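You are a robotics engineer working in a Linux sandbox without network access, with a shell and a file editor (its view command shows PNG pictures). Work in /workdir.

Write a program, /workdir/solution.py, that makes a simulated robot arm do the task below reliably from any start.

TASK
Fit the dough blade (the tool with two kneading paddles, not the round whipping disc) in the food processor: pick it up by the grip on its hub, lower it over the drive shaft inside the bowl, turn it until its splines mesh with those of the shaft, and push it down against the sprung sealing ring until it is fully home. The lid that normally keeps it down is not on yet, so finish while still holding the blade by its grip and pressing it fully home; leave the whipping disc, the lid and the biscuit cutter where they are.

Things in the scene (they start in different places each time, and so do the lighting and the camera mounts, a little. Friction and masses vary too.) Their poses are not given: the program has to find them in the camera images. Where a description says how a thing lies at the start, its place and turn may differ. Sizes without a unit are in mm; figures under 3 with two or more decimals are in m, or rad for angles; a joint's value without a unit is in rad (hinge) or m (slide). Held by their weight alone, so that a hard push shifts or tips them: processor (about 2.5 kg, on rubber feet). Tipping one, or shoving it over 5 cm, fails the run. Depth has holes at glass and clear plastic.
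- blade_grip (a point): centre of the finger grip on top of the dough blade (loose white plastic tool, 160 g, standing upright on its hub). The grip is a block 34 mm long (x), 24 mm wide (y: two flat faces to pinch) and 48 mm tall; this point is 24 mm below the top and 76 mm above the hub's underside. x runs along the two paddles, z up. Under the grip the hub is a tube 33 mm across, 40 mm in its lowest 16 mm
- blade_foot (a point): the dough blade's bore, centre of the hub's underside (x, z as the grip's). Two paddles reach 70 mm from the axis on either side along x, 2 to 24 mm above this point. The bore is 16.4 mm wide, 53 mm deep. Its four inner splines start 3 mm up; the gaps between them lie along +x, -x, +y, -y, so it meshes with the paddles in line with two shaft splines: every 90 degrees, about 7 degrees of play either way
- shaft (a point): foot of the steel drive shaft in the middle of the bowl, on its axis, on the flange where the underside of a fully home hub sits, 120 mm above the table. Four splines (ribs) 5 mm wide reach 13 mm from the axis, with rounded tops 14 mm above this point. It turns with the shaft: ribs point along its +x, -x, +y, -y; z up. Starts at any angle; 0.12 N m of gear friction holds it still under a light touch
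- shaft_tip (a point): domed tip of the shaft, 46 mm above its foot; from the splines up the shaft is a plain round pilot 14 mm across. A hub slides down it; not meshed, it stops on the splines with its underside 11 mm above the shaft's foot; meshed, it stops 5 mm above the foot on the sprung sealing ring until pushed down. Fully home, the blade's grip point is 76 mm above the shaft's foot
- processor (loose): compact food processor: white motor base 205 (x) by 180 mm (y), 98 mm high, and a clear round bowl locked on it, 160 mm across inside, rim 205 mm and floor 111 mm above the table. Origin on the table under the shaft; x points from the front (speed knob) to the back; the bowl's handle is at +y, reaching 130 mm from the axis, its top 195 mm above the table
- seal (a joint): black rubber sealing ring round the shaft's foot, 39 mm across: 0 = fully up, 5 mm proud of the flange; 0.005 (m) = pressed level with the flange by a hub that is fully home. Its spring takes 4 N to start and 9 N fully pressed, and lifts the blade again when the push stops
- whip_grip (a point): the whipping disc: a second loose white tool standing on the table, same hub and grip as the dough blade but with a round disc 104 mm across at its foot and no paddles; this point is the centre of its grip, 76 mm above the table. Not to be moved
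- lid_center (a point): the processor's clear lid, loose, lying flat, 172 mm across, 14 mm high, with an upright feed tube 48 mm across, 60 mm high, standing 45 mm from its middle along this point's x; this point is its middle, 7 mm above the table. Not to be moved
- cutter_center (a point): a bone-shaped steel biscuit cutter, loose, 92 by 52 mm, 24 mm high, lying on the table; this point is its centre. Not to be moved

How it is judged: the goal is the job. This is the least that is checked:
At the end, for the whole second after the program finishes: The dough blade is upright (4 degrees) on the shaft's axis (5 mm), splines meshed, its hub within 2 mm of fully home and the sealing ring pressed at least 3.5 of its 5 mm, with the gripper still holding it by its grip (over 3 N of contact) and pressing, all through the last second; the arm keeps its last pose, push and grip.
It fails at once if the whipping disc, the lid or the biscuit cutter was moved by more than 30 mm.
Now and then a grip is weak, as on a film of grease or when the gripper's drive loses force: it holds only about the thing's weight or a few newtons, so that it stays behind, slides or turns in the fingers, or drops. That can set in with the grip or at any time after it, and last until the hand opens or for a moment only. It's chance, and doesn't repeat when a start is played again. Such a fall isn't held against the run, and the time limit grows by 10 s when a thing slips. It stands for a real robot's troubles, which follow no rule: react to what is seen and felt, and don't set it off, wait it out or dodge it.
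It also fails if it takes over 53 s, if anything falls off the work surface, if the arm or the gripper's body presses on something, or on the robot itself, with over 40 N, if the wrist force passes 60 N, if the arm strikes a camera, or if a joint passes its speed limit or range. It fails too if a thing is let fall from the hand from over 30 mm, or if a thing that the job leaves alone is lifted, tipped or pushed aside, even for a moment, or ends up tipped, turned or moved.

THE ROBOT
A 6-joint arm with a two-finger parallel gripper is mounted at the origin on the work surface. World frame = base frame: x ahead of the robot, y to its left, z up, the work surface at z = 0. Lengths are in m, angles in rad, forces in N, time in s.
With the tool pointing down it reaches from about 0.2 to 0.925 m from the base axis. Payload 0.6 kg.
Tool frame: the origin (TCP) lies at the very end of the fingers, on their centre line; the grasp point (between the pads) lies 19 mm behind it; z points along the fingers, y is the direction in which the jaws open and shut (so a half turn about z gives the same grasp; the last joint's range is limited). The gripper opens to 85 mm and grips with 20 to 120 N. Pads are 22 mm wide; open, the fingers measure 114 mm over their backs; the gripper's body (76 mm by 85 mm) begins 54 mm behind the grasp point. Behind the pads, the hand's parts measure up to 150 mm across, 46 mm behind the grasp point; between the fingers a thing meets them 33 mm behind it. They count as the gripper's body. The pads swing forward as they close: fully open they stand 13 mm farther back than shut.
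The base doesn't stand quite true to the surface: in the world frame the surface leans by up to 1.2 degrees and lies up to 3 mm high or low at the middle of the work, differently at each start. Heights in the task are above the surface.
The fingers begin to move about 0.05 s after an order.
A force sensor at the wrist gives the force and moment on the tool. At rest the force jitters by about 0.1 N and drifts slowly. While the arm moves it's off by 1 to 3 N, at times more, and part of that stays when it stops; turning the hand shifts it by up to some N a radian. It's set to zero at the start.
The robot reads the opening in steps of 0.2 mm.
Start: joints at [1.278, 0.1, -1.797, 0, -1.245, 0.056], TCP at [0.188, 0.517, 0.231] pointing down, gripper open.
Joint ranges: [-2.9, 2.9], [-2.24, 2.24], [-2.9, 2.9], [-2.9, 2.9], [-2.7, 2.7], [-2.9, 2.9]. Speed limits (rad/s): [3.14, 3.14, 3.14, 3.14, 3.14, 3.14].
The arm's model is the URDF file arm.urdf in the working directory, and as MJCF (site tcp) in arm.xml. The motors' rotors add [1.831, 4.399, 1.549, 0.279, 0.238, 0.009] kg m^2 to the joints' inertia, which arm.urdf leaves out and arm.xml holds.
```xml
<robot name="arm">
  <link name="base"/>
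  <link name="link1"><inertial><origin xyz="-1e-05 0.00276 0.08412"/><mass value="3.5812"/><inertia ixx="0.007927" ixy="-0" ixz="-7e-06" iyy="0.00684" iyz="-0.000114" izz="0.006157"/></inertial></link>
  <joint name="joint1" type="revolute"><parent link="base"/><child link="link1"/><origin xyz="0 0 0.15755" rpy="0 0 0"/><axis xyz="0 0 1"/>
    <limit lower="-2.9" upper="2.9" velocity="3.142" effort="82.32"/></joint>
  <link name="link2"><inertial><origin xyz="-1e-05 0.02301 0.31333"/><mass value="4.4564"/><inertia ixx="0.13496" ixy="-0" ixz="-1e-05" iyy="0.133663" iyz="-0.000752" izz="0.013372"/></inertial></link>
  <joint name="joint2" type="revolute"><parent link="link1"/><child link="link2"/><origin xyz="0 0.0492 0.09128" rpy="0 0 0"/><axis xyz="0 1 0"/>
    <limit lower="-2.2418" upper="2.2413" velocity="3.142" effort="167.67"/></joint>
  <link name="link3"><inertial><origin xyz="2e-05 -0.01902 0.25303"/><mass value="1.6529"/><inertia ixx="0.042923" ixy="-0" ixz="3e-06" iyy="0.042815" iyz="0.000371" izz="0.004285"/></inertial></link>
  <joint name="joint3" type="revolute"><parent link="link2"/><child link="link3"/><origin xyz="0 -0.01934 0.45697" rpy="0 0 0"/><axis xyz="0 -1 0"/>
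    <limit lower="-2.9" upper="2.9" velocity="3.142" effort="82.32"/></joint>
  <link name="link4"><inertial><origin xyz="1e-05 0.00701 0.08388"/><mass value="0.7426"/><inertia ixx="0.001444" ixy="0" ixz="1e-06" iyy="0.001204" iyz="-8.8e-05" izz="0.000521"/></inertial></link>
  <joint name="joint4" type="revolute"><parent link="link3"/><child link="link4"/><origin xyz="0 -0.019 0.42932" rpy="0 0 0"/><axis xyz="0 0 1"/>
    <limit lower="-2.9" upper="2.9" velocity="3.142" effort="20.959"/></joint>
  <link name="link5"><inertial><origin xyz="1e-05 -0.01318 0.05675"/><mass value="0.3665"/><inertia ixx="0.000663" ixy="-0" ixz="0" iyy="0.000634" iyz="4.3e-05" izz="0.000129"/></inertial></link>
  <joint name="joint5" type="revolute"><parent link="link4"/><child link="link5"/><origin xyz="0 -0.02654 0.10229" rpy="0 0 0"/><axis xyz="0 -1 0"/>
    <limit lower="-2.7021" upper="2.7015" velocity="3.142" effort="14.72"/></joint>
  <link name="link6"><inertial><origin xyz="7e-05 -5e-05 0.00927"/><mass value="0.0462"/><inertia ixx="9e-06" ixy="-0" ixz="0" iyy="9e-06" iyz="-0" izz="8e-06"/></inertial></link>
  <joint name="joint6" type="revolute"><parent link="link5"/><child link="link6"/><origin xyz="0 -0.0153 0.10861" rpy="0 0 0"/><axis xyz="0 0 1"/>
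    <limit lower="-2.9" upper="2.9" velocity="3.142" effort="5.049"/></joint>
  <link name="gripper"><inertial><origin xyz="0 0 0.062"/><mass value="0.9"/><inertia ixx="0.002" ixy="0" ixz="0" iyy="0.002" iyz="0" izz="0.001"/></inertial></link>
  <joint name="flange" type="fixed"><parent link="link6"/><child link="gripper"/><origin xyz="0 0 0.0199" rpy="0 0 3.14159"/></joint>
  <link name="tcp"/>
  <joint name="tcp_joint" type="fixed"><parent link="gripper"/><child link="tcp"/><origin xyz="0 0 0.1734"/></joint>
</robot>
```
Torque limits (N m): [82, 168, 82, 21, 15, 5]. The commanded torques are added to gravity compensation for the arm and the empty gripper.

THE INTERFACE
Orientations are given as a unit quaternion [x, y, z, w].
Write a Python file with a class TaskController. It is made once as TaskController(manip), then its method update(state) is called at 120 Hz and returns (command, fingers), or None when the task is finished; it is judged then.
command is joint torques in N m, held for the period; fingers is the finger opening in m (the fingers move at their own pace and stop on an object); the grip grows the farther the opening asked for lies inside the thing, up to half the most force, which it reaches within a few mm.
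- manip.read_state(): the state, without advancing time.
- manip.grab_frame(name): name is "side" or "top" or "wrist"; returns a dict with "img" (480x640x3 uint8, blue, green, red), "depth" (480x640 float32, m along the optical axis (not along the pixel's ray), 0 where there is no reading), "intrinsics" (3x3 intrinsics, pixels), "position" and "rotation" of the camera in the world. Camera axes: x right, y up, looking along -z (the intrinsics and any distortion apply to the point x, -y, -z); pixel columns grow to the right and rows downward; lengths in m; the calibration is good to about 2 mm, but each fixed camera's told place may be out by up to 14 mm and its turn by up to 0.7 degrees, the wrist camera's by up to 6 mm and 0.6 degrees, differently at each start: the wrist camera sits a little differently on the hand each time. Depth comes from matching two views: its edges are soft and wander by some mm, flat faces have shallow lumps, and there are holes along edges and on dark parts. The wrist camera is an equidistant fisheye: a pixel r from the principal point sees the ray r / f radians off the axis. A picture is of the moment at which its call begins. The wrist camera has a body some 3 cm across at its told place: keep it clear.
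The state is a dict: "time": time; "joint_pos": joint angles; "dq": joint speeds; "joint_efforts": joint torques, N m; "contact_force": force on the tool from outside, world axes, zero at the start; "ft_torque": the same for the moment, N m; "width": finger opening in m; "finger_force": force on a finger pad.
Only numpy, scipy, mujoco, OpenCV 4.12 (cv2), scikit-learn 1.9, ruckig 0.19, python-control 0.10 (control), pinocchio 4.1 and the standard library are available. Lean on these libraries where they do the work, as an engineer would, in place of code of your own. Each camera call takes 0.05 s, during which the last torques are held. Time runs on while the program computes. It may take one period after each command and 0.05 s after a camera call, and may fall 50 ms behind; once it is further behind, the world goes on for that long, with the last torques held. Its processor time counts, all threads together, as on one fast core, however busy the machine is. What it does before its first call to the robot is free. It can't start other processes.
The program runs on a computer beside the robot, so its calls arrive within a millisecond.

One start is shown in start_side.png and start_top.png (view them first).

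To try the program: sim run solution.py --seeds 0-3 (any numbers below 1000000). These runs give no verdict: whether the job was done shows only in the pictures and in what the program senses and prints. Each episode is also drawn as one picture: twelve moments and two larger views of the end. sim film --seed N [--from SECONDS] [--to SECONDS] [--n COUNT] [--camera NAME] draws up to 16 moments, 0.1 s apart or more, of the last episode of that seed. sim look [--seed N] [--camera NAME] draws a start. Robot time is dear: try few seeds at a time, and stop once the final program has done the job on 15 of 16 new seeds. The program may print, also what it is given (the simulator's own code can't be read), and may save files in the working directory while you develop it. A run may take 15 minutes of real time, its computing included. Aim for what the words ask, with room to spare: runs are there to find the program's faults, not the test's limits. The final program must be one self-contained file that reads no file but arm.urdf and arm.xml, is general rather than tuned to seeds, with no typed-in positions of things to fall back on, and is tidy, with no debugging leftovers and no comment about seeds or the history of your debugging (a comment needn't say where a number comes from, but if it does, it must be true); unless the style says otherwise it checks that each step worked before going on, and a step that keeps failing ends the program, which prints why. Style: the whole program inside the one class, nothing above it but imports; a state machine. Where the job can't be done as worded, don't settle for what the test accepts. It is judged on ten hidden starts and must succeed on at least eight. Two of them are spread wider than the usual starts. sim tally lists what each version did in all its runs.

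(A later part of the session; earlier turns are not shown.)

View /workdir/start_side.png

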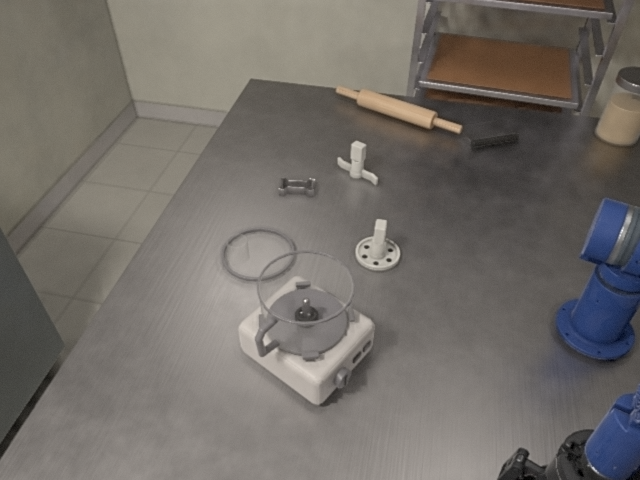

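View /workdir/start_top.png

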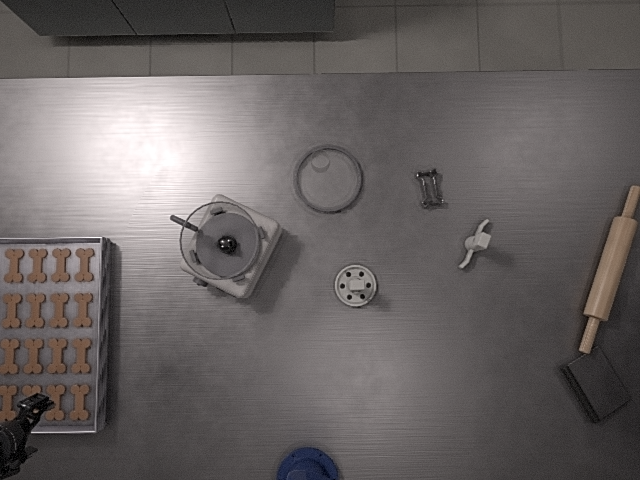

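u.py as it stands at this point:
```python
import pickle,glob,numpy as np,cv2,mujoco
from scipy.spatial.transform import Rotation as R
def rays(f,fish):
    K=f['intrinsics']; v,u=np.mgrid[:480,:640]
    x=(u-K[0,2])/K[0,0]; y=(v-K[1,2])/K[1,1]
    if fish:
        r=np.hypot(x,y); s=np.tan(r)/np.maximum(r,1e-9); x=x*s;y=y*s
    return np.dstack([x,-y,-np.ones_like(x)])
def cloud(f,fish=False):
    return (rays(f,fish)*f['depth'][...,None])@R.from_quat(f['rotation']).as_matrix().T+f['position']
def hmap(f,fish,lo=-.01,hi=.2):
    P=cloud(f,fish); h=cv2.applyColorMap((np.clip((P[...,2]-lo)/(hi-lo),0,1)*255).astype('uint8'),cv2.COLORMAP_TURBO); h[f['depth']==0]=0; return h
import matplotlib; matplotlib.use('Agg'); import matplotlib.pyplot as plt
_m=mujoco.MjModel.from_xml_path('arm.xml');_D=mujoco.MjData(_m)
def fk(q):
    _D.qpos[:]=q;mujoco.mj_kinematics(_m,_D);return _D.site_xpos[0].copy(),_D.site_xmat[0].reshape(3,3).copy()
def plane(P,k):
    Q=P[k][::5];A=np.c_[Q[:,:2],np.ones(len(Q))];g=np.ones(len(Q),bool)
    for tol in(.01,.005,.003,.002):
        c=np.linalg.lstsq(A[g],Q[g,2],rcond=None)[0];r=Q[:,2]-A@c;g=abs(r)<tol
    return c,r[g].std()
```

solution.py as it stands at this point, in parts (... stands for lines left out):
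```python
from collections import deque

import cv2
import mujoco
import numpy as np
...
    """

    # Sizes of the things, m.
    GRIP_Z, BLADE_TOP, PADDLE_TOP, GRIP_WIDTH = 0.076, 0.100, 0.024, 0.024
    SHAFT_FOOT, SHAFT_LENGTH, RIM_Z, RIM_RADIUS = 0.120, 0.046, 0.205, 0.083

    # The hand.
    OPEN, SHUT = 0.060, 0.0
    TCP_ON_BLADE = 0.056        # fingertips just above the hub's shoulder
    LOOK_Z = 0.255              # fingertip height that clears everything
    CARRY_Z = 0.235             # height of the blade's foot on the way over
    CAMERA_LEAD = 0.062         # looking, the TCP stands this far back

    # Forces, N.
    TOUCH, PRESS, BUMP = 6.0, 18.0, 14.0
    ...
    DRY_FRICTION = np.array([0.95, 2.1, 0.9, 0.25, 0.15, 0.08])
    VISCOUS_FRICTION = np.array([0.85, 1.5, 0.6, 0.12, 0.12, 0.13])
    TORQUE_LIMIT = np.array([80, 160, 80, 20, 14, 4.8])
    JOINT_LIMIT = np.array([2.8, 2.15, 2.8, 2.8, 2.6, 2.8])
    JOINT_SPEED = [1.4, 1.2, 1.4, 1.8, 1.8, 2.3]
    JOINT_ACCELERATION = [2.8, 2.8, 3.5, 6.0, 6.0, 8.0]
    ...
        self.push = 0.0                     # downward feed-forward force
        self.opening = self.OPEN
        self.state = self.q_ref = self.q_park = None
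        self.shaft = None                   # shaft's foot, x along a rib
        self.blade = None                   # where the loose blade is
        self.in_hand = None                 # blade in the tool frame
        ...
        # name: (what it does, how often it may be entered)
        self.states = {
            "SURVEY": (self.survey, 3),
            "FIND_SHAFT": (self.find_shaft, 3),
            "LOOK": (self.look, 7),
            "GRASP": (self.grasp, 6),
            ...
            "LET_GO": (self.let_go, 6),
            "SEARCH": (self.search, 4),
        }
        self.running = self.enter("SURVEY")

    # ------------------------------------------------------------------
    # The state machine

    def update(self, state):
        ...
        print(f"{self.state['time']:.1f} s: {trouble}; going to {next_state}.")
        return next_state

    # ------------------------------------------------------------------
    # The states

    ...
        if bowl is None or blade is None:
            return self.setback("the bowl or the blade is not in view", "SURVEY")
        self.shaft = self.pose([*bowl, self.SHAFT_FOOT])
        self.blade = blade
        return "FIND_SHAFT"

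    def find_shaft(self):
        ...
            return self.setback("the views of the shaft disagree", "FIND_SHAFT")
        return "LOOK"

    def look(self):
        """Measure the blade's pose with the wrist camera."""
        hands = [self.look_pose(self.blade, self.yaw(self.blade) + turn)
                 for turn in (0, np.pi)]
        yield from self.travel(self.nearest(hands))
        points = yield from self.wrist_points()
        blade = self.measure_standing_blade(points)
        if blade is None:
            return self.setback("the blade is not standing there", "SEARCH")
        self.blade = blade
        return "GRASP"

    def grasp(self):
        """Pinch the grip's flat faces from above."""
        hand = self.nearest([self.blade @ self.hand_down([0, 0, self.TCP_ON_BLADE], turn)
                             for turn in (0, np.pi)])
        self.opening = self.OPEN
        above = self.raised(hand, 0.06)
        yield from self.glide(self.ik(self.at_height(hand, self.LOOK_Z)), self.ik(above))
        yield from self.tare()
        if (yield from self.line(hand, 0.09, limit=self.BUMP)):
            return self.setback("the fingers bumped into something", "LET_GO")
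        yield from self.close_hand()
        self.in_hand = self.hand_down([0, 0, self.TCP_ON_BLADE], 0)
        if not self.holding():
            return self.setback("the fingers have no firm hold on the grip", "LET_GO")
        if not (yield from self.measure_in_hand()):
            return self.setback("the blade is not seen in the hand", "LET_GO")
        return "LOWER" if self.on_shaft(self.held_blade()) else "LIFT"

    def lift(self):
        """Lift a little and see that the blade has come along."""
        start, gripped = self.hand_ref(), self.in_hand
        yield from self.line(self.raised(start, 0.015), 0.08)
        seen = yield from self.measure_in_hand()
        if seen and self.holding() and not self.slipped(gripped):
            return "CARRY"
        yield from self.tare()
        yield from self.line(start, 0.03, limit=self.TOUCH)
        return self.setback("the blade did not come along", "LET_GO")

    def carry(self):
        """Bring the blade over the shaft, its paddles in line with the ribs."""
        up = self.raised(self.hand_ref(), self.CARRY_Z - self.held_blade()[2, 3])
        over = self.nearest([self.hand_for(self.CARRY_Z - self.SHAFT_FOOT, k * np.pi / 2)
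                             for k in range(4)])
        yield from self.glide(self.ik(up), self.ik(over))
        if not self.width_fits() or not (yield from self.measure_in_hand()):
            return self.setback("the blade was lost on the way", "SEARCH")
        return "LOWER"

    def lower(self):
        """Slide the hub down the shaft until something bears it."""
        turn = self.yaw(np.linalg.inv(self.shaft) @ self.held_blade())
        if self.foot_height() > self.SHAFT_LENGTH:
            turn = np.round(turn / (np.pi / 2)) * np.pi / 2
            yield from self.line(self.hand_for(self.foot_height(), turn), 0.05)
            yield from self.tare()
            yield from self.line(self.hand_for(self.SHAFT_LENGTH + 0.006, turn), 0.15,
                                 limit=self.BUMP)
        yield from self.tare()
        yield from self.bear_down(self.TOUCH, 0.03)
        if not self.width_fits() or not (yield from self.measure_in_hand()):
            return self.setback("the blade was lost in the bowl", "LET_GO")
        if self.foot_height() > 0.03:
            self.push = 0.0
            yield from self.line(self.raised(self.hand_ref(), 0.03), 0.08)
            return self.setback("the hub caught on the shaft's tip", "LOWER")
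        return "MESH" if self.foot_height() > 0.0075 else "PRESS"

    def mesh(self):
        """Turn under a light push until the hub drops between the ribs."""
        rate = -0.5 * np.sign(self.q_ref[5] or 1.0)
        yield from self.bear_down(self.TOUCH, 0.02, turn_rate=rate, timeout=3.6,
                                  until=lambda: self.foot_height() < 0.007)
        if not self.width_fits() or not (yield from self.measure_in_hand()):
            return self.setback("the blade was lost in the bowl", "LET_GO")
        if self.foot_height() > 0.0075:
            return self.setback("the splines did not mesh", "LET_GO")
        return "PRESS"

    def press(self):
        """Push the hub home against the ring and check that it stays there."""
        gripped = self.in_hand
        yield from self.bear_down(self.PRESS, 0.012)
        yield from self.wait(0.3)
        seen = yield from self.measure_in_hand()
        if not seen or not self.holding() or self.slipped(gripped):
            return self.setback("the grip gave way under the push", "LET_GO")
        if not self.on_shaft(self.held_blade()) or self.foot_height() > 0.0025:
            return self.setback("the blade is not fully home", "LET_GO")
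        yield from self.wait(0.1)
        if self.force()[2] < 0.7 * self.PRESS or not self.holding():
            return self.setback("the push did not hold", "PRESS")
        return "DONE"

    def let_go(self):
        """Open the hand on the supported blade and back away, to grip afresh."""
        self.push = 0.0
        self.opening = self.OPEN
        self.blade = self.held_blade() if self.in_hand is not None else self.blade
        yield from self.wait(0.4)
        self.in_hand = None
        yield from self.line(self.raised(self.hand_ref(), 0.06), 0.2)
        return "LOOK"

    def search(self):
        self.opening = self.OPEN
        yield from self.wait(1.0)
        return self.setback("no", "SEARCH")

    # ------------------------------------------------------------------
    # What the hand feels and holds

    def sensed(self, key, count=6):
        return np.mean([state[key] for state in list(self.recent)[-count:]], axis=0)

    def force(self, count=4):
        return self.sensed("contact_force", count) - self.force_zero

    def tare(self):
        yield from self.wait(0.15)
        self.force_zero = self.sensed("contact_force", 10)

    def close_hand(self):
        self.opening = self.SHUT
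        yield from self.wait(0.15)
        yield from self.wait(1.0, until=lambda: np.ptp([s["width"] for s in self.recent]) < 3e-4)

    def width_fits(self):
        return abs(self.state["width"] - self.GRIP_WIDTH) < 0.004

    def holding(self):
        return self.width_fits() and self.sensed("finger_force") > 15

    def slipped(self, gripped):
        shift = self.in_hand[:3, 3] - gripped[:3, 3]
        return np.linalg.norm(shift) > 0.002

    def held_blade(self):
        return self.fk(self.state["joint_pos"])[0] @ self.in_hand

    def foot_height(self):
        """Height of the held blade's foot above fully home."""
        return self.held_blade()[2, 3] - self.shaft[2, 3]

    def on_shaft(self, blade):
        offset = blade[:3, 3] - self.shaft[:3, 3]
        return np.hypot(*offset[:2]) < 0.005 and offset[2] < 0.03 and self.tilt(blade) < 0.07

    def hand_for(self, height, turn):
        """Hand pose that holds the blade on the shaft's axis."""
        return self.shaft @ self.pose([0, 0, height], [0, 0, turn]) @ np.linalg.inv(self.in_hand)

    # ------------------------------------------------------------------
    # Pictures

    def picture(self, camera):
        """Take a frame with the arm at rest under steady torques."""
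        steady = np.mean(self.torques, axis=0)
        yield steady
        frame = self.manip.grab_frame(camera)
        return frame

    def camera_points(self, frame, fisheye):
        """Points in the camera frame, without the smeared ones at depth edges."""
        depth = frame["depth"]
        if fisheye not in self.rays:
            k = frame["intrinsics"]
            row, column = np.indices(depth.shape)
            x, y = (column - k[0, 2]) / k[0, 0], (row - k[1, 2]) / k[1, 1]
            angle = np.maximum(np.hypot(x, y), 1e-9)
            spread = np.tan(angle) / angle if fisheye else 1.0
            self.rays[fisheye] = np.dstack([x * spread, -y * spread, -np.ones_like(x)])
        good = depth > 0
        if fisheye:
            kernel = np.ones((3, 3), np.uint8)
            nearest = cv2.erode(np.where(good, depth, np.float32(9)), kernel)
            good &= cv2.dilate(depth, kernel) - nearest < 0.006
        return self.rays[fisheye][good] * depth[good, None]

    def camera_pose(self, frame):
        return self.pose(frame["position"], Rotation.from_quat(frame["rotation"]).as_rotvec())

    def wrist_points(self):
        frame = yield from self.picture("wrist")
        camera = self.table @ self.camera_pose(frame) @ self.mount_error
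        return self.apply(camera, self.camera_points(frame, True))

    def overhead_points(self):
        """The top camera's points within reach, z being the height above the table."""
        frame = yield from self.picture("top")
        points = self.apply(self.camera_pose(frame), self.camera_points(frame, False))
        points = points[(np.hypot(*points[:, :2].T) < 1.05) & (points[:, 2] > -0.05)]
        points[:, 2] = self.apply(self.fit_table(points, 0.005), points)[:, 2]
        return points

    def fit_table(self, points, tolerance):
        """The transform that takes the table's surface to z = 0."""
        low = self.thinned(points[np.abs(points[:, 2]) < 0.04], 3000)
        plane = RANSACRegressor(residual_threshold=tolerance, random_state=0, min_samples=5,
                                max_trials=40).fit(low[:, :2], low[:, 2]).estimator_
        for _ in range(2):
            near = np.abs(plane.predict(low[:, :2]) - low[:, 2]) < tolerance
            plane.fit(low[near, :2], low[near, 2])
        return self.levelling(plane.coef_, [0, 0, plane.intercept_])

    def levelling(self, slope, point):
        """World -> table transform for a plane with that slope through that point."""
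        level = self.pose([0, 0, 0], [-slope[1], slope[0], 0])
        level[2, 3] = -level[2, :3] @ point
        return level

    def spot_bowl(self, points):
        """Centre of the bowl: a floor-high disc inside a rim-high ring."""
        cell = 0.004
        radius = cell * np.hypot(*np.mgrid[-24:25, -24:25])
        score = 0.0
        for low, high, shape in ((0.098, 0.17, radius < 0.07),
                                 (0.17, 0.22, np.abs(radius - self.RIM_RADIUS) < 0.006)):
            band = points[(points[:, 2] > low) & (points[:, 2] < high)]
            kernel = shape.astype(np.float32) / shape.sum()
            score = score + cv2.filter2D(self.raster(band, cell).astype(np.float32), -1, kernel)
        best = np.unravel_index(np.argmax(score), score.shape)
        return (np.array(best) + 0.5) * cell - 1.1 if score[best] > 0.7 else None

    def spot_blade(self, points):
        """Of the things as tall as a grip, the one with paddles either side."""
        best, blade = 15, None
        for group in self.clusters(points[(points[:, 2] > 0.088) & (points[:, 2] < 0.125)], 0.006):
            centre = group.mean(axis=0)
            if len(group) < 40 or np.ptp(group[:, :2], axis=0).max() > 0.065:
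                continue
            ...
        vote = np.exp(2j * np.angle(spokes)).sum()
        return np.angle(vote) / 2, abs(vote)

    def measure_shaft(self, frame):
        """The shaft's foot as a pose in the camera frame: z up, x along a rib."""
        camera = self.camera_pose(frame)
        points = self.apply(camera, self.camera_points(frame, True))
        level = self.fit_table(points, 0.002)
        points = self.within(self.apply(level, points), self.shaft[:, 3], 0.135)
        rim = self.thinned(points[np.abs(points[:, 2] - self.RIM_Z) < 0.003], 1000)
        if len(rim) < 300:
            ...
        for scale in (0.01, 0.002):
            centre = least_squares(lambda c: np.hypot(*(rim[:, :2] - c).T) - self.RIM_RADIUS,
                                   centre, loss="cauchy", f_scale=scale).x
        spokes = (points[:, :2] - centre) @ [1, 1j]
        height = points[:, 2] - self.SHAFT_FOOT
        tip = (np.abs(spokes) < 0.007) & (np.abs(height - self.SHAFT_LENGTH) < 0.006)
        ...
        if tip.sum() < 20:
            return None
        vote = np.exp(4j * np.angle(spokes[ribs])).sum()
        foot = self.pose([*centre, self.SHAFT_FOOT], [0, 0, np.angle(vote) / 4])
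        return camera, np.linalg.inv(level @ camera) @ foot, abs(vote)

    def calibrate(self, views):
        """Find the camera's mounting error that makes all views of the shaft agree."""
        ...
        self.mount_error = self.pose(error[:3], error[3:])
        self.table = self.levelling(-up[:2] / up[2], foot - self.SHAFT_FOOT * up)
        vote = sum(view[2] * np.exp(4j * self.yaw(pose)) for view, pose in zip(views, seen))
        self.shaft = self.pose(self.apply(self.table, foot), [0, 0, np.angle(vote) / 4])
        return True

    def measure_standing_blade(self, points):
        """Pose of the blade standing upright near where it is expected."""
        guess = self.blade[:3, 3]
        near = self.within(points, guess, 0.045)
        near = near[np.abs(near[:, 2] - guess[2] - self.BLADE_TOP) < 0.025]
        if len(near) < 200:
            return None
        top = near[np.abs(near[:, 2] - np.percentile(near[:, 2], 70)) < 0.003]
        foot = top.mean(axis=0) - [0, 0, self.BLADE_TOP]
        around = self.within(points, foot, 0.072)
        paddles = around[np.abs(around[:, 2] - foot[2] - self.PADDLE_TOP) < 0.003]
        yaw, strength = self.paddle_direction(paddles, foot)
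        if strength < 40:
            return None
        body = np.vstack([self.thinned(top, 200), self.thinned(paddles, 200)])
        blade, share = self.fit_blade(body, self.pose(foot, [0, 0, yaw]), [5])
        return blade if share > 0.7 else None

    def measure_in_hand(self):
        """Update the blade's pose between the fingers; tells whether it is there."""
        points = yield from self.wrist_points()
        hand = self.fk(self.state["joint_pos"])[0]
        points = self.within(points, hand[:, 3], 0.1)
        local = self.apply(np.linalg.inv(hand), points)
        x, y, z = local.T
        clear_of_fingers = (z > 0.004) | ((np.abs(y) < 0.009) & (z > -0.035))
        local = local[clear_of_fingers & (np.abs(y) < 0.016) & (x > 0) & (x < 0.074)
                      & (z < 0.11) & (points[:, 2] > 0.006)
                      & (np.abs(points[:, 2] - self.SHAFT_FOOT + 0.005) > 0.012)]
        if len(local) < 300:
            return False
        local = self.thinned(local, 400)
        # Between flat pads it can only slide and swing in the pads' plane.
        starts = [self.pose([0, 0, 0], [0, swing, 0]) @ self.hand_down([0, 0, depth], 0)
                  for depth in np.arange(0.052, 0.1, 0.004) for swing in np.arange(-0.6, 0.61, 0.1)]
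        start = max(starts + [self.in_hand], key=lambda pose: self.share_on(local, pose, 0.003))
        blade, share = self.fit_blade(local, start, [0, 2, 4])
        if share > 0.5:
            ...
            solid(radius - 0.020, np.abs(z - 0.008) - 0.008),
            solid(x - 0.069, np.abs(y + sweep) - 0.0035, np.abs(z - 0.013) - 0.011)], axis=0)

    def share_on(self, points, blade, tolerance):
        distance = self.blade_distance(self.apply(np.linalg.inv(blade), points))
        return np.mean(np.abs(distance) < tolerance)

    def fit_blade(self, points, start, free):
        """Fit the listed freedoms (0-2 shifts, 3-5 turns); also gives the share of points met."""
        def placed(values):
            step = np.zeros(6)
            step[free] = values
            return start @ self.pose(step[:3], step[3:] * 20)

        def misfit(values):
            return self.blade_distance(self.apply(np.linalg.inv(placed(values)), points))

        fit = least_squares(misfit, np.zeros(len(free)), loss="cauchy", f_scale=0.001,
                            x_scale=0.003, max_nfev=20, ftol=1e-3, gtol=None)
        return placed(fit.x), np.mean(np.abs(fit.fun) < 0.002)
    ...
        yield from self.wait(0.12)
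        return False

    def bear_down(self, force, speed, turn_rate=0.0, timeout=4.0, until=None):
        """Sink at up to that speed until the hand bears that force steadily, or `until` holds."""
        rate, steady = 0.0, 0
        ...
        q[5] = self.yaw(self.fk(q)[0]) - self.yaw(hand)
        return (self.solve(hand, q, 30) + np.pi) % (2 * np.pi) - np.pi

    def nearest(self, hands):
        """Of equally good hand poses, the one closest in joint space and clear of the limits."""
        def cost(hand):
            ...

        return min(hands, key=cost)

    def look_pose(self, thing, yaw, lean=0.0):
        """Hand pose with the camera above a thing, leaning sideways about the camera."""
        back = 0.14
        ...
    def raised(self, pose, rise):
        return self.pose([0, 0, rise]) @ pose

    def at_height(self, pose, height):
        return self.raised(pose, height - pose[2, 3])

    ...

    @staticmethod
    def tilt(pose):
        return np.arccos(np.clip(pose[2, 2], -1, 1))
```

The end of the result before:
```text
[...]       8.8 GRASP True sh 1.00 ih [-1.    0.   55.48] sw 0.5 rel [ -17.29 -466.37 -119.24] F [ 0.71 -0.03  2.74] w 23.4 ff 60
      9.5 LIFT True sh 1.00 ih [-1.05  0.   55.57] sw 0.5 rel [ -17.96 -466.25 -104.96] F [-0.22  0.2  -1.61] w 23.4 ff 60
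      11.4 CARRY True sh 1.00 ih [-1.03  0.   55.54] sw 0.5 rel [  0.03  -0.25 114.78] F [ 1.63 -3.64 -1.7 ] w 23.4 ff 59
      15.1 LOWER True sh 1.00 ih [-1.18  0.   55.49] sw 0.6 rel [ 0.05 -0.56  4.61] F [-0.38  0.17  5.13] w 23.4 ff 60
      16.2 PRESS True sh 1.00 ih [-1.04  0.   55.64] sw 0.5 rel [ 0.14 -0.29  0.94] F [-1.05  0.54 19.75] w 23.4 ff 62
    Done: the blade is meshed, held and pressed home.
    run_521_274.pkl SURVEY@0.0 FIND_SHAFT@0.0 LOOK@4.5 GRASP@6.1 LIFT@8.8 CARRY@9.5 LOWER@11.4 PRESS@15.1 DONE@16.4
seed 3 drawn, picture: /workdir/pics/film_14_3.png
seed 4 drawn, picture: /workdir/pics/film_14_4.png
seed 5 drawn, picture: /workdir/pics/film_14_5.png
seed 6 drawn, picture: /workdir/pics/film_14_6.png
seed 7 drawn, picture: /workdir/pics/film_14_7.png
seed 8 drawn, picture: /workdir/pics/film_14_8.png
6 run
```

```bash
cd /workdir; cat > ed1.py <<'E'
import re
s=open('solution.py').read()
def rep(a,b):
    global s
    assert s.count(a)==1,(s.count(a),a); s=s.replace(a,b)
def between(a,b,new):
    global s
    i=s.index(a); j=s.index(b,i); s=s[:i]+new+s[j:]
rep("from collections import deque\n","from collections import deque\nfrom itertools import product\n")
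rep("""    GRIP_Z, BLADE_TOP, PADDLE_TOP, GRIP_WIDTH = 0.076, 0.100, 0.024, 0.024
""","""    GRIP_Z, BLADE_TOP, PADDLE_TOP = 0.076, 0.100, 0.024
    GRIP_WIDTH, GRIP_LENGTH = 0.024, 0.034
""")
rep("""    CARRY_Z = 0.235             # height of the blade's foot on the way over
    CAMERA_LEAD = 0.062         # looking, the TCP stands this far back
""","""    CARRY_Z = 0.305             # the same with the blade, even if it slides down
    CAMERA_LEAD = 0.062         # looking, the TCP stands this far back
    # Boxes round the open hand, as x, y, z ranges in the tool frame.
    HAND_BOXES = (
        ((-0.011, 0.011), (0.017, 0.044), (-0.06, -0.002)),     # fingers
        ((-0.011, 0.011), (-0.044, -0.017), (-0.06, -0.002)),
        ((-0.02, 0.02), (-0.072, 0.072), (-0.11, -0.06)),       # their links
        ((-0.038, 0.038), (-0.043, 0.043), (-0.2, -0.073)),     # body
        ((0.05, 0.098), (-0.03, 0.016), (-0.166, -0.12)),       # camera
        ((-0.055, 0.055), (-0.055, 0.055), (-0.34, -0.22)))     # wrist
    # Boxes round the blade, in its frame.
    BLADE_BOXES = (
        ((-0.02, 0.02), (-0.02, 0.02), (0.004, 0.1)),
        ((-0.07, 0.07), (-0.01, 0.01), (0.004, 0.024)))
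    CELL = 0.005                # of the height map
""")
rep("JOINT_LIMIT = np.array([2.8, 2.15, 2.8, 2.8, 2.6, 2.8])","JOINT_LIMIT = np.array([2.7, 2.1, 2.7, 2.6, 2.2, 2.7])")
between("        self.shaft = None  ","        self.running = self.enter(\"SURVEY\")",'''        self.hand_shape = self.filled(self.HAND_BOXES)
        self.blade_shape = self.filled(self.BLADE_BOXES)
        self.scenery = self.obstacles = None    # height maps, without the blade
        self.map_shift = np.zeros(2)        # table frame -> the maps' frame
        self.shaft = None                   # shaft's foot, x along a rib
        self.blade = None                   # where the loose blade is
        self.stand = None                   # where it first stood
        self.in_hand = None                 # blade in the tool frame
        self.gripped = None                 # the same when the fingers closed
        self.pinch_width = self.GRIP_WIDTH
        self.trouble = ""
        self.visits = {}
        # name: (what it does, how often it may be entered)
        self.states = {
            "SURVEY": (self.survey, 3),
            "FIND_SHAFT": (self.find_shaft, 3),
            "LOOK": (self.look, 8),
            "GRASP": (self.grasp, 6),
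            "LIFT": (self.lift, 5),
            "CARRY": (self.carry, 4),
            "LOWER": (self.lower, 5),
            "MESH": (self.mesh, 3),
            "PRESS": (self.press, 4),
            "LET_GO": (self.let_go, 6),
            "SEARCH": (self.search, 3),
            "STAND_UP": (self.stand_up, 3),
        }
''')
rep("""        self.blade = blade
        return "FIND_SHAFT\"""","""        self.blade = blade
        self.map_scenery(points)
        return "FIND_SHAFT\"""")
between("    def look(self):","    # ------------------------------------------------------------------\n    # What the hand feels",'''    def look(self):
        """Measure the blade's pose with the wrist camera."""
        hands = [self.look_pose(self.blade, self.yaw(self.blade) + turn) for turn in (0, np.pi)]
        yield from self.travel(min(hands, key=self.effort))
        points = yield from self.wrist_points()
        points = self.within(points, self.blade[:, 3], 0.12)
        points = points[points[:, 2] > self.height_at(self.scenery, points) + 0.005]
        blade = self.measure_standing_blade(points)
        if blade is None:
            blade = self.measure_fallen_blade(points)
        if blade is None:
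            return self.setback("the blade is not where it was expected", "SEARCH")
        self.blade = blade
        if self.stand is None:
            self.stand = blade[:2, 3]
        return "GRASP"

    def grasp(self):
        """Pinch the grip: by its flat faces from above, or as a fallen blade allows."""
        plan = self.plan_grasp()
        if plan is None:
            return self.setback("there is no room to reach the blade's grip", "LOOK")
        hand, self.in_hand, self.pinch_width, proper = plan
        near = self.backed_off(hand)
        high = self.at_height(near, max(self.LOOK_Z, near[2, 3]))
        if self.tilt(hand) < 0.1:
            yield from self.glide(self.ik(high), self.ik(near))
        else:
            yield from self.glide(self.ik(high))
            yield from self.line(near, 0.25)
        yield from self.tare()
        if (yield from self.line(hand, 0.09, limit=self.BUMP)):
            self.in_hand = None
            return self.setback("the fingers bumped into something", "LET_GO")
        yield from self.close_hand()
        if not self.holding():
            return self.setback("the fingers have no firm hold on the grip", "LET_GO")
        if not proper:
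            return "STAND_UP"
        if not (yield from self.measure_in_hand()):
            return self.setback("the blade is not seen in the hand", "LET_GO")
        self.gripped = self.in_hand
        return "LOWER" if self.on_shaft(self.held_blade()) else "LIFT"

    def lift(self):
        """Lift a little and see that the blade has come along."""
        start = self.hand_ref()
        yield from self.line(self.raised(start, 0.015), 0.08)
        if (yield from self.measure_in_hand()) and self.firm():
            return "CARRY"
        yield from self.tare()
        yield from self.line(start, 0.03, limit=self.TOUCH)
        return self.setback("the blade did not come along", "LET_GO")

    def carry(self):
        """Bring the blade over the shaft, its paddles in line with the ribs."""
        up = self.at_height(self.hand_ref(), self.CARRY_Z)
        over = min((self.at_height(self.hand_for(0, k * np.pi / 2), self.CARRY_Z) for k in range(4)),
                   key=self.effort)
        if self.near_bowl(up):
            yield from self.line(up, 0.12)
            yield from self.glide(self.ik(over))
        else:
            yield from self.glide(self.ik(up), self.ik(over))
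        if self.empty():
            return self.setback("the blade was lost on the way", "SEARCH")
        if not (yield from self.measure_in_hand()) or self.tilt(self.held_blade()) > 0.35:
            return self.setback("the blade has turned in the fingers", "STAND_UP")
        return "LOWER"

    def lower(self):
        """Slide the hub down the shaft until something bears it."""
        if self.foot_height() > self.SHAFT_LENGTH:
            turn = self.yaw(np.linalg.inv(self.shaft) @ self.held_blade())
            turn = np.round(turn / (np.pi / 2)) * np.pi / 2
            yield from self.line(self.hand_for(self.foot_height(), turn), 0.05)
            yield from self.tare()
            yield from self.line(self.hand_for(self.SHAFT_LENGTH + 0.008, turn), 0.15,
                                 limit=self.BUMP)
        yield from self.tare()
        yield from self.bear_down(self.TOUCH, 0.03)
        if not (yield from self.measure_in_hand()):
            return self.setback("the blade was lost in the bowl", "LET_GO")
        if self.foot_height() > 0.03:
            self.push = 0.0
            yield from self.line(self.at_height(self.hand_ref(), self.CARRY_Z), 0.12)
            centre = self.measure_rim((yield from self.wrist_points()))
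            if centre is not None:
                self.shaft[:2, 3] = centre
            yield from self.measure_in_hand()
            return self.setback("the hub caught on the shaft's tip", "LOWER")
        if not self.firm():
            return self.setback("the blade has slipped in the fingers", "LET_GO")
        return "PRESS" if self.meshed() else "MESH"

    def mesh(self):
        """Turn under a light push until the hub drops between the ribs."""
        yield from self.bear_down(self.TOUCH, 0.02, turn_rate=np.copysign(0.5, self.q_ref[5]),
                                  until=self.meshed)
        if not (yield from self.measure_in_hand()) or not self.firm():
            return self.setback("the blade slipped while being turned", "LET_GO")
        if not self.meshed():
            return self.setback("the splines did not mesh", "LET_GO")
        return "PRESS"

    def press(self):
        """Push the hub home against the ring and check that it stays there."""
        yield from self.bear_down(self.PRESS, 0.012)
        yield from self.wait(0.3)
        if not (yield from self.measure_in_hand()) or not self.firm():
            return self.setback("the grip gave way under the push", "LET_GO")
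        if not self.on_shaft(self.held_blade()) or self.foot_height() > 0.002:
            return self.setback("the blade is not fully home", "LET_GO")
        yield from self.wait(0.1)
        if self.force()[2] < 0.7 * self.PRESS or not self.holding():
            return self.setback("the push did not hold", "PRESS")
        return "DONE"

    def let_go(self):
        """Open the hand on the supported blade and back away, to grip afresh."""
        self.push, self.q_ref = 0.0, np.array(self.state["joint_pos"])
        if self.in_hand is not None:
            self.blade = self.held_blade()
        yield from self.open_hand()
        yield from self.line(self.backed_off(self.hand_ref()), 0.2)
        return "LOOK"

    def search(self):
        """Clear the top camera's view and find the blade as what is new in it."""
        yield from self.open_hand()
        yield from self.travel(self.at_height(self.fk(self.q_park)[0], self.LOOK_Z))
        points = yield from self.overhead_points()
        points[:, :2] -= self.map_shift
        points = points[(points[:, 2] > self.height_at(self.scenery, points) + 0.009)
                        & (points[:, 2] < self.LOOK_Z - 0.005)]
        hand = self.hand_ref()[:2, 3]
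        groups = [group for group in self.clusters(points, 0.008)
                  if len(group) > 60 and np.linalg.norm(group[:, :2].mean(axis=0) - hand) > 0.12]
        if not groups:
            return self.setback("the blade is nowhere to be seen", "SEARCH")
        centre = max(groups, key=len).mean(axis=0)
        self.blade = self.pose(centre, [0, 0, np.arctan2(centre[1], centre[0])])
        return "LOOK"

    def stand_up(self):
        """Set a blade that is held askew upright where it first stood."""
        yield from self.tare()
        if (yield from self.line(self.at_height(self.hand_ref(), self.CARRY_Z), 0.2, limit=self.BUMP)):
            self.in_hand = None
            return self.setback("the blade is stuck", "LET_GO")
        hand = min(self.standing_hands(self.in_hand), key=self.standing_cost)
        yield from self.glide(self.ik(self.at_height(hand, self.CARRY_Z)))
        yield from self.tare()
        if not self.empty():
            yield from self.line(self.raised(hand, 0.03), 0.2, limit=self.BUMP)
            yield from self.tare()
            yield from self.line(self.raised(hand, -0.015), 0.025, limit=self.TOUCH)
        if self.empty():
            return self.setback("the blade was lost while being stood up", "SEARCH")
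        return "LET_GO"

    # ------------------------------------------------------------------
    # Choosing how to hold the blade

    def plan_grasp(self):
        """The best pinch that there is room for: (hand, blade in it, width, proper)."""
        grip = self.blade @ self.pose([0, 0, self.GRIP_Z])
        options = []
        for quarter, pitch, depth in product(range(4), np.radians([0, 20, -20, 40, -40, 55, -55]),
                                             (self.GRIP_Z - self.TCP_ON_BLADE, 0.011, 0.004)):
            if pitch and depth > 0.015:
                continue
            on_grip = (self.hand_down([0, 0, 0], quarter * np.pi / 2)
                       @ self.pose([0, 0, 0], [0, pitch, 0]) @ self.pose([0, 0, depth]))
            hand = self.levelled(grip, (grip @ on_grip)[:3, 1]) @ on_grip
            if self.tilt(hand) > 1.0:
                continue
            flat_faces = quarter % 2 == 0
            proper = flat_faces and not pitch and depth > 0.015
            overlap = max(self.overlap(pose, self.hand_shape) for pose in (hand, self.backed_off(hand)))
            cost = 300 * overlap + 2 * (not proper) + self.tilt(hand) ** 2 + pitch ** 2 - 30 * depth
            in_hand = np.linalg.inv(self.pose([0, 0, self.GRIP_Z]) @ on_grip)
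            width = self.GRIP_WIDTH if flat_faces else self.GRIP_LENGTH
            if overlap < 0.01:
                options.append((cost, (hand, in_hand, width, proper)))
        best, least = None, np.inf
        for cost, plan in sorted(options, key=lambda option: option[0]):
            if cost >= least:
                break
            hand = plan[0]
            if all(map(self.reachable, (hand, self.backed_off(hand), self.at_height(hand, self.CARRY_Z)))):
                cost += 0.05 * self.effort(hand)
                if cost < least:
                    best, least = plan, cost
        return best

    def levelled(self, grip, axis):
        """The grip as the pads will turn it when they close level on a slightly sloping axis."""
        slope = np.arcsin(np.clip(axis[2], -1, 1))
        if abs(slope) > 0.3:
            return grip
        return self.displaced(grip, np.r_[0, 0, 0, np.cross([0, 0, slope], axis) / np.cos(slope)])

    def standing_hands(self, in_hand):
        """Hand poses that stand the held blade on its first place, at any turn."""
        return [self.pose([*self.stand, 0], [0, 0, turn]) @ np.linalg.inv(in_hand)
                for turn in np.arange(0, 2 * np.pi, np.pi / 8)]

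    def standing_cost(self, hand):
        high = self.at_height(hand, self.CARRY_Z)
        if not all(map(self.reachable, (hand, self.backed_off(hand), high))):
            return np.inf
        shape = np.vstack([self.hand_shape, self.apply(self.in_hand, self.blade_shape)])
        way = [self.fk(q)[0] for q in np.linspace(self.q_ref, self.ik(high), 10)]
        return self.effort(high) + 1000 * max(self.overlap(pose, shape) for pose in way + [hand])

    def overlap(self, pose, shape):
        """How deep a shape at that pose would reach into the table or the things on it."""
        points = self.apply(pose, shape)
        return max(0.0, np.max(self.height_at(self.obstacles, points) + 0.003 - points[:, 2]))

    def near_bowl(self, pose):
        return np.linalg.norm(pose[:2, 3] - self.shaft[:2, 3]) < 0.22

    @staticmethod
    def filled(boxes):
        """A lattice of points through the boxes."""
        return np.array([point for box in boxes for point in product(
            *(np.linspace(low, high, int((high - low) / 0.02) + 2) for low, high in box))])

''')
between("    def width_fits(self):","    def held_blade(self):",'''    def open_hand(self):
        self.opening, self.in_hand = self.OPEN, None
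        yield from self.wait(0.8, until=lambda: self.state["width"] > self.OPEN - 0.004)

    def empty(self):
        """Whether the fingers have closed on nothing."""
        return self.opening == self.SHUT and self.state["width"] < 0.018

    def holding(self):
        return abs(self.state["width"] - self.pinch_width) < 0.004 and self.sensed("finger_force") > 15

    def firm(self):
        """Whether the blade is held, and still as it was gripped."""
        return self.holding() and np.linalg.norm(self.in_hand[:3, 3] - self.gripped[:3, 3]) < 0.002

''')
rep("    def on_shaft(self, blade):",'''    def meshed(self):
        """Whether the foot is well below the 11 mm at which the ribs would stop it."""
        return self.foot_height() < 0.008

    def on_shaft(self, blade):''')
rep("""        steady = np.mean(self.torques, axis=0)
        yield steady
        frame = self.manip.grab_frame(camera)
        return frame
""","""        yield np.mean(self.torques, axis=0)
        return self.manip.grab_frame(camera)
""")
rep("    def spot_bowl(self, points):",'''    def map_scenery(self, points):
        """Height maps of all but the blade; `obstacles` also counts unseen places as occupied."""
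        seen = self.raster(points, self.CELL)
        heights = np.zeros(seen.shape, np.float32)
        things = points[(points[:, 2] > 0.008) & (points[:, 2] < self.RIM_Z + 0.015)]
        things = things[np.linalg.norm(things[:, :2] - self.blade[:2, 3], axis=1) > 0.08]
        angles = np.linspace(0, 2 * np.pi, 200)
        rim = np.c_[self.shaft[0, 3] + self.RIM_RADIUS * np.cos(angles),
                    self.shaft[1, 3] + self.RIM_RADIUS * np.sin(angles), np.full(200, self.RIM_Z)]
        things = np.vstack([things, rim])
        np.maximum.at(heights, tuple(self.cells(things, self.CELL).T), things[:, 2])
        row, column = self.cells(self.blade[None, :3, 3], self.CELL)[0]
        cv2.circle(seen, (int(column), int(row)), int(0.08 / self.CELL), 1, -1)
        unseen = 1 - cv2.morphologyEx(seen, cv2.MORPH_CLOSE, np.ones((7, 7), np.uint8))
        self.scenery = cv2.dilate(heights, np.ones((5, 5), np.uint8))
        self.obstacles = cv2.dilate(np.maximum(heights, 0.075 * unseen), np.ones((3, 3), np.uint8))
        self.mapped_shaft = self.shaft[:2, 3]

    def height_at(self, heights, points):
        return heights[tuple(self.cells(points[:, :2] + self.map_shift, self.CELL).T)]

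    def spot_bowl(self, points):''')
rep("        self.map_shift = np.zeros(2) ","        self.mapped_shaft = None            # where the maps have the shaft\n        self.map_shift = np.zeros(2) ")
rep("""[0, 0, np.angle(vote) / 4])
        return True""","""[0, 0, np.angle(vote) / 4])
        self.map_shift = self.mapped_shaft - self.shaft[:2, 3]
        return True""")
between("        points = self.within(self.apply(level, points), self.shaft","        spokes = (points[:, :2] - centre) @","""        points = self.apply(level, points)
        centre = self.measure_rim(points)
        if centre is None:
            return None
""")
rep("    def measure_shaft(self, frame):",'''    def measure_rim(self, points):
        """Centre of the bowl's rim, which is on the shaft's axis."""
        rim = self.within(points, self.shaft[:, 3], 0.135)
        rim = self.thinned(rim[np.abs(rim[:, 2] - self.RIM_Z) < 0.003], 1000)
        if len(rim) < 300:
            return None
        centre = self.shaft[:2, 3]
        for scale in (0.01, 0.002):
            centre = least_squares(lambda c: np.hypot(*(rim[:, :2] - c).T) - self.RIM_RADIUS,
                                   centre, loss="cauchy", f_scale=scale, gtol=None).x
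        return centre

    def measure_shaft(self, frame):''')
rep('''"""The shaft's foot as a pose in the camera frame: z up, x along a rib."""''','''"""(told camera pose, the shaft's foot in the camera frame, how clear its ribs are)."""''')
between("    def measure_standing_blade(self","    def measure_in_hand(self):",'''    def measure_standing_blade(self, points):
        """Pose of the blade among the points, if it stands upright."""
        near = self.within(points, self.blade[:, 3], 0.05)
        if len(near) < 300:
            return None
        top = near[np.abs(near[:, 2] - np.percentile(near[:, 2], 85)) < 0.003]
        foot = top.mean(axis=0) - [0, 0, self.BLADE_TOP]
        around = self.within(points, foot, 0.072)
        paddles = around[np.abs(around[:, 2] - foot[2] - self.PADDLE_TOP) < 0.003]
        yaw, strength = self.paddle_direction(paddles, foot)
        if strength < 40:
            return None
        blade, share = self.fit_blade(self.thinned(around, 500), self.pose(foot, [0, 0, yaw]), [5])
        return blade if share > 0.75 else None

    def measure_fallen_blade(self, points):
        """Pose of the blade among the points, however it lies."""
        groups = self.clusters(points, 0.012)
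        body = max(groups, key=len, default=[])
        if len(body) < 400:
            return None
        few = self.thinned(self.within(points, body.mean(axis=0), 0.085), 150)
        middle = self.pose(few.mean(axis=0) - [0, 0, 0.012])
        starts = [middle @ self.pose([0, 0, 0], turn) @ self.pose([0, 0, -0.042])
                  for turn in Rotation.random(800, rng=0).as_rotvec()]
        starts.sort(key=lambda start: np.minimum(self.gaps(few, start), 0.015).mean())
        rough = [self.fit_blade(few, start, range(6), 0.004)[0] for start in starts[:12]]
        best = min(rough, key=lambda blade: np.minimum(self.gaps(few, blade), 0.004).mean())
        blade, share = self.fit_blade(self.thinned(body, 600), best, range(6))
        return blade if share > 0.7 else None

''')
rep("""        points = yield from self.wrist_points()
        hand = self.fk""","""        if self.empty():
            return False
        points = yield from self.wrist_points()
        hand = self.fk""")
rep("""        start = max(starts + [self.in_hand], key=lambda pose: self.share_on(local, pose, 0.003))""",
"""        start = min(starts, key=lambda pose: np.minimum(self.gaps(local, pose), 0.005).mean())""")
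between("    def share_on(self","        def placed(values)",'''    def gaps(self, points, blade):
        """How far each point is from the surface of a blade at that pose."""
        return np.abs(self.blade_distance(self.apply(np.linalg.inv(blade), points)))

    def fit_blade(self, points, start, free, scale=0.001):
        """Fit the listed freedoms (0-2 shifts, 3-5 turns); also gives the share of points met."""
''')
rep('loss="cauchy", f_scale=0.001,','loss="cauchy", f_scale=scale,')
rep("            step[free] = values","            step[list(free)] = values")
between("    def bear_down(self","    # ------------------------------------------------------------------\n    # Kinematics",'''    def bear_down(self, force, speed, turn_rate=0.0, until=None):
        """Sink at up to that speed until the hand bears that force steadily, or `until` holds."""
        rate, steady = 0.0, 0
        for _ in self.clock(4.0):
            sideways, felt = self.force()[:2], self.force()[2]
            steady = steady + 1 if abs(felt - force) < 1.5 else 0
            if (until() if until else steady > 24) or self.foot_height() < -0.012 or self.empty():
                break
            # Admittance: sink as far as force is missing, and give way to side loads.
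            wanted = np.clip((felt - force) * (0.005 if felt < 2 else 0.002), -speed, speed)
            rate += np.clip(wanted - rate, -0.3 * self.DT, 1.0 * self.DT)
            give = 0.002 * (sideways - np.clip(sideways, -1.5, 1.5))
            self.push += 0.03 * (np.clip(felt, 0, force) - self.push)
            twist = np.array([*np.clip(give, -0.01, 0.01), rate, 0, 0, turn_rate])
            q = self.solve(self.displaced(self.hand_ref(), twist * self.DT), self.q_ref, 2)
            yield self.servo(q, (q - self.q_ref) / self.DT)
        yield from self.wait(0.12)

''')
between("    def nearest(self, hands):","    def look_pose(",'''    def reachable(self, hand):
        """Whether the arm gets there within its limits, its wrist well bent."""
        q = self.ik(hand)
        return (np.abs(self.difference(hand, self.fk(q)[0])).max() < 1e-4
                and np.all(np.abs(q) < self.JOINT_LIMIT) and q[4] < -0.3)

    def effort(self, hand):
        """Joint travel to a hand pose, with a high price on passing the limits."""
        q = self.ik(hand)
        return np.abs(q - self.q_ref).sum() + 100 * np.maximum(np.abs(q) - self.JOINT_LIMIT, 0).sum()

''')
rep("    def at_height(self",'''    def backed_off(self, hand):
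        return hand @ self.pose([0, 0, -0.06])

    def at_height(self''')
rep("""        return np.arccos(np.clip(pose[2, 2], -1, 1))""","""        \"\"\"Angle between the pose's z axis and the vertical line.\"\"\"
        return np.arccos(min(abs(pose[2, 2]), 1.0))""")
open('solution.py','w').write(s)
E
python ed1.py; cat > off4.py <<'E'
from u import *
from solution import TaskController as T
import time
np.set_printoptions(precision=4,suppress=True)
def drive(g):
    try:
        while True: next(g)
    except StopIteration as e: return e.value
class M:
    def grab_frame(s,n): return s.f
def setup(fr):
    m=M();c=T(m);c.torques.append(np.zeros(6));m.f=fr[0];c.state=fr[0]['st'];c.q_ref=c.q_park=c.state['joint_pos']
    drive(c.survey());assert c.calibrate([c.measure_shaft(f) for f in fr[1:4]]);return m,c
if __name__=='__main__':
  for p in sorted(glob.glob('data/run*')):
    fr,L,ev=pickle.load(open(p,'rb'));m,c=setup(fr)
    m.f=fr[4];c.q_ref=m.f['st']['joint_pos'];t=time.time();fb=c.fit_blade;sh=[]
    def w(*a):
        r=fb(*a);sh.append(r[1]);return r
    c.fit_blade=w
    r=drive(c.look());t=time.time();pl=c.plan_grasp();t1=time.time()-t
    P=drive(c.wrist_points());P=c.within(P,c.blade[:,3],.12);P=P[P[:,2]>c.height_at(c.scenery,P)+.005];t=time.time();b=c.measure_fallen_blade(P)
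    print(r,sh[0],(c.blade[:3,3]-fr[5]['blade'][:3,3])*1e3,pl[2:],c.overlap(pl[0],c.hand_shape),'%.2f'%t1,'| gen',None if b is None else ((b[:3,3]-c.blade[:3,3])*1e3,np.degrees(c.tilt(b))),sh[-1],'%.2f'%(time.time()-t))
  f,a=plt.subplots(1,2,figsize=(18,9));a[0].imshow(c.scenery[200:]);a[1].imshow(c.obstacles[200:]);plt.tight_layout();plt.savefig('p.png',dpi=80)
E
python off4.py
```

View /workdir/p.png

```text
0.0 s: the blade is not where it was expected; going to SEARCH.
SEARCH 0.148 [ 9.684   2.3914 -0.161 ] (0.024, True) 0.0 0.01 | gen None 0.30666666666666664 0.20
0.0 s: the blade is not where it was expected; going to SEARCH.
SEARCH 0.12 [ 1.0832 -5.7369  0.0281] (0.024, True) 0.0 0.01 | gen None 0.30333333333333334 0.21
0.0 s: the blade is not where it was expected; going to SEARCH.
SEARCH 0.134 [-7.5415  5.833   0.0289] (0.024, True) 0.0 0.01 | gen None 0.34 0.22
0.0 s: the blade is not where it was expected; going to SEARCH.
SEARCH 0.132 [-1.3101  0.0834 -0.038 ] (0.024, True) 0.0 0.01 | gen None 0.2733333333333333 0.21
0.0 s: the blade is not where it was expected; going to SEARCH.
SEARCH 0.136 [-1.7348 -4.2797  0.0221] (0.024, True) 0.0 0.01 | gen None 0.33166666666666667 0.21
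0.0 s: the blade is not where it was expected; going to SEARCH.
SEARCH 0.14 [-0.2528 -6.2643  0.0024] (0.024, True) 0.0 0.01 | gen None 0.3383333333333333 0.21
0.0 s: the blade is not where it was expected; going to SEARCH.
SEARCH 0.146 [ 0.171  -1.0876 -0.0528] (0.024, True) 0.0 0.01 | gen None 0.315 0.22
0.0 s: the blade is not where it was expected; going to SEARCH.
SEARCH 0.118 [ 6.2415  0.4266 -0.1427] (0.024, True) 0.0 0.01 | gen None 0.34 0.20
0.0 s: the blade is not where it was expected; going to SEARCH.
SEARCH 0.102 [-7.4392 20.9222 -0.0462] (0.024, True) 0.0 0.01 | gen None 0.2783333333333333 0.18
```

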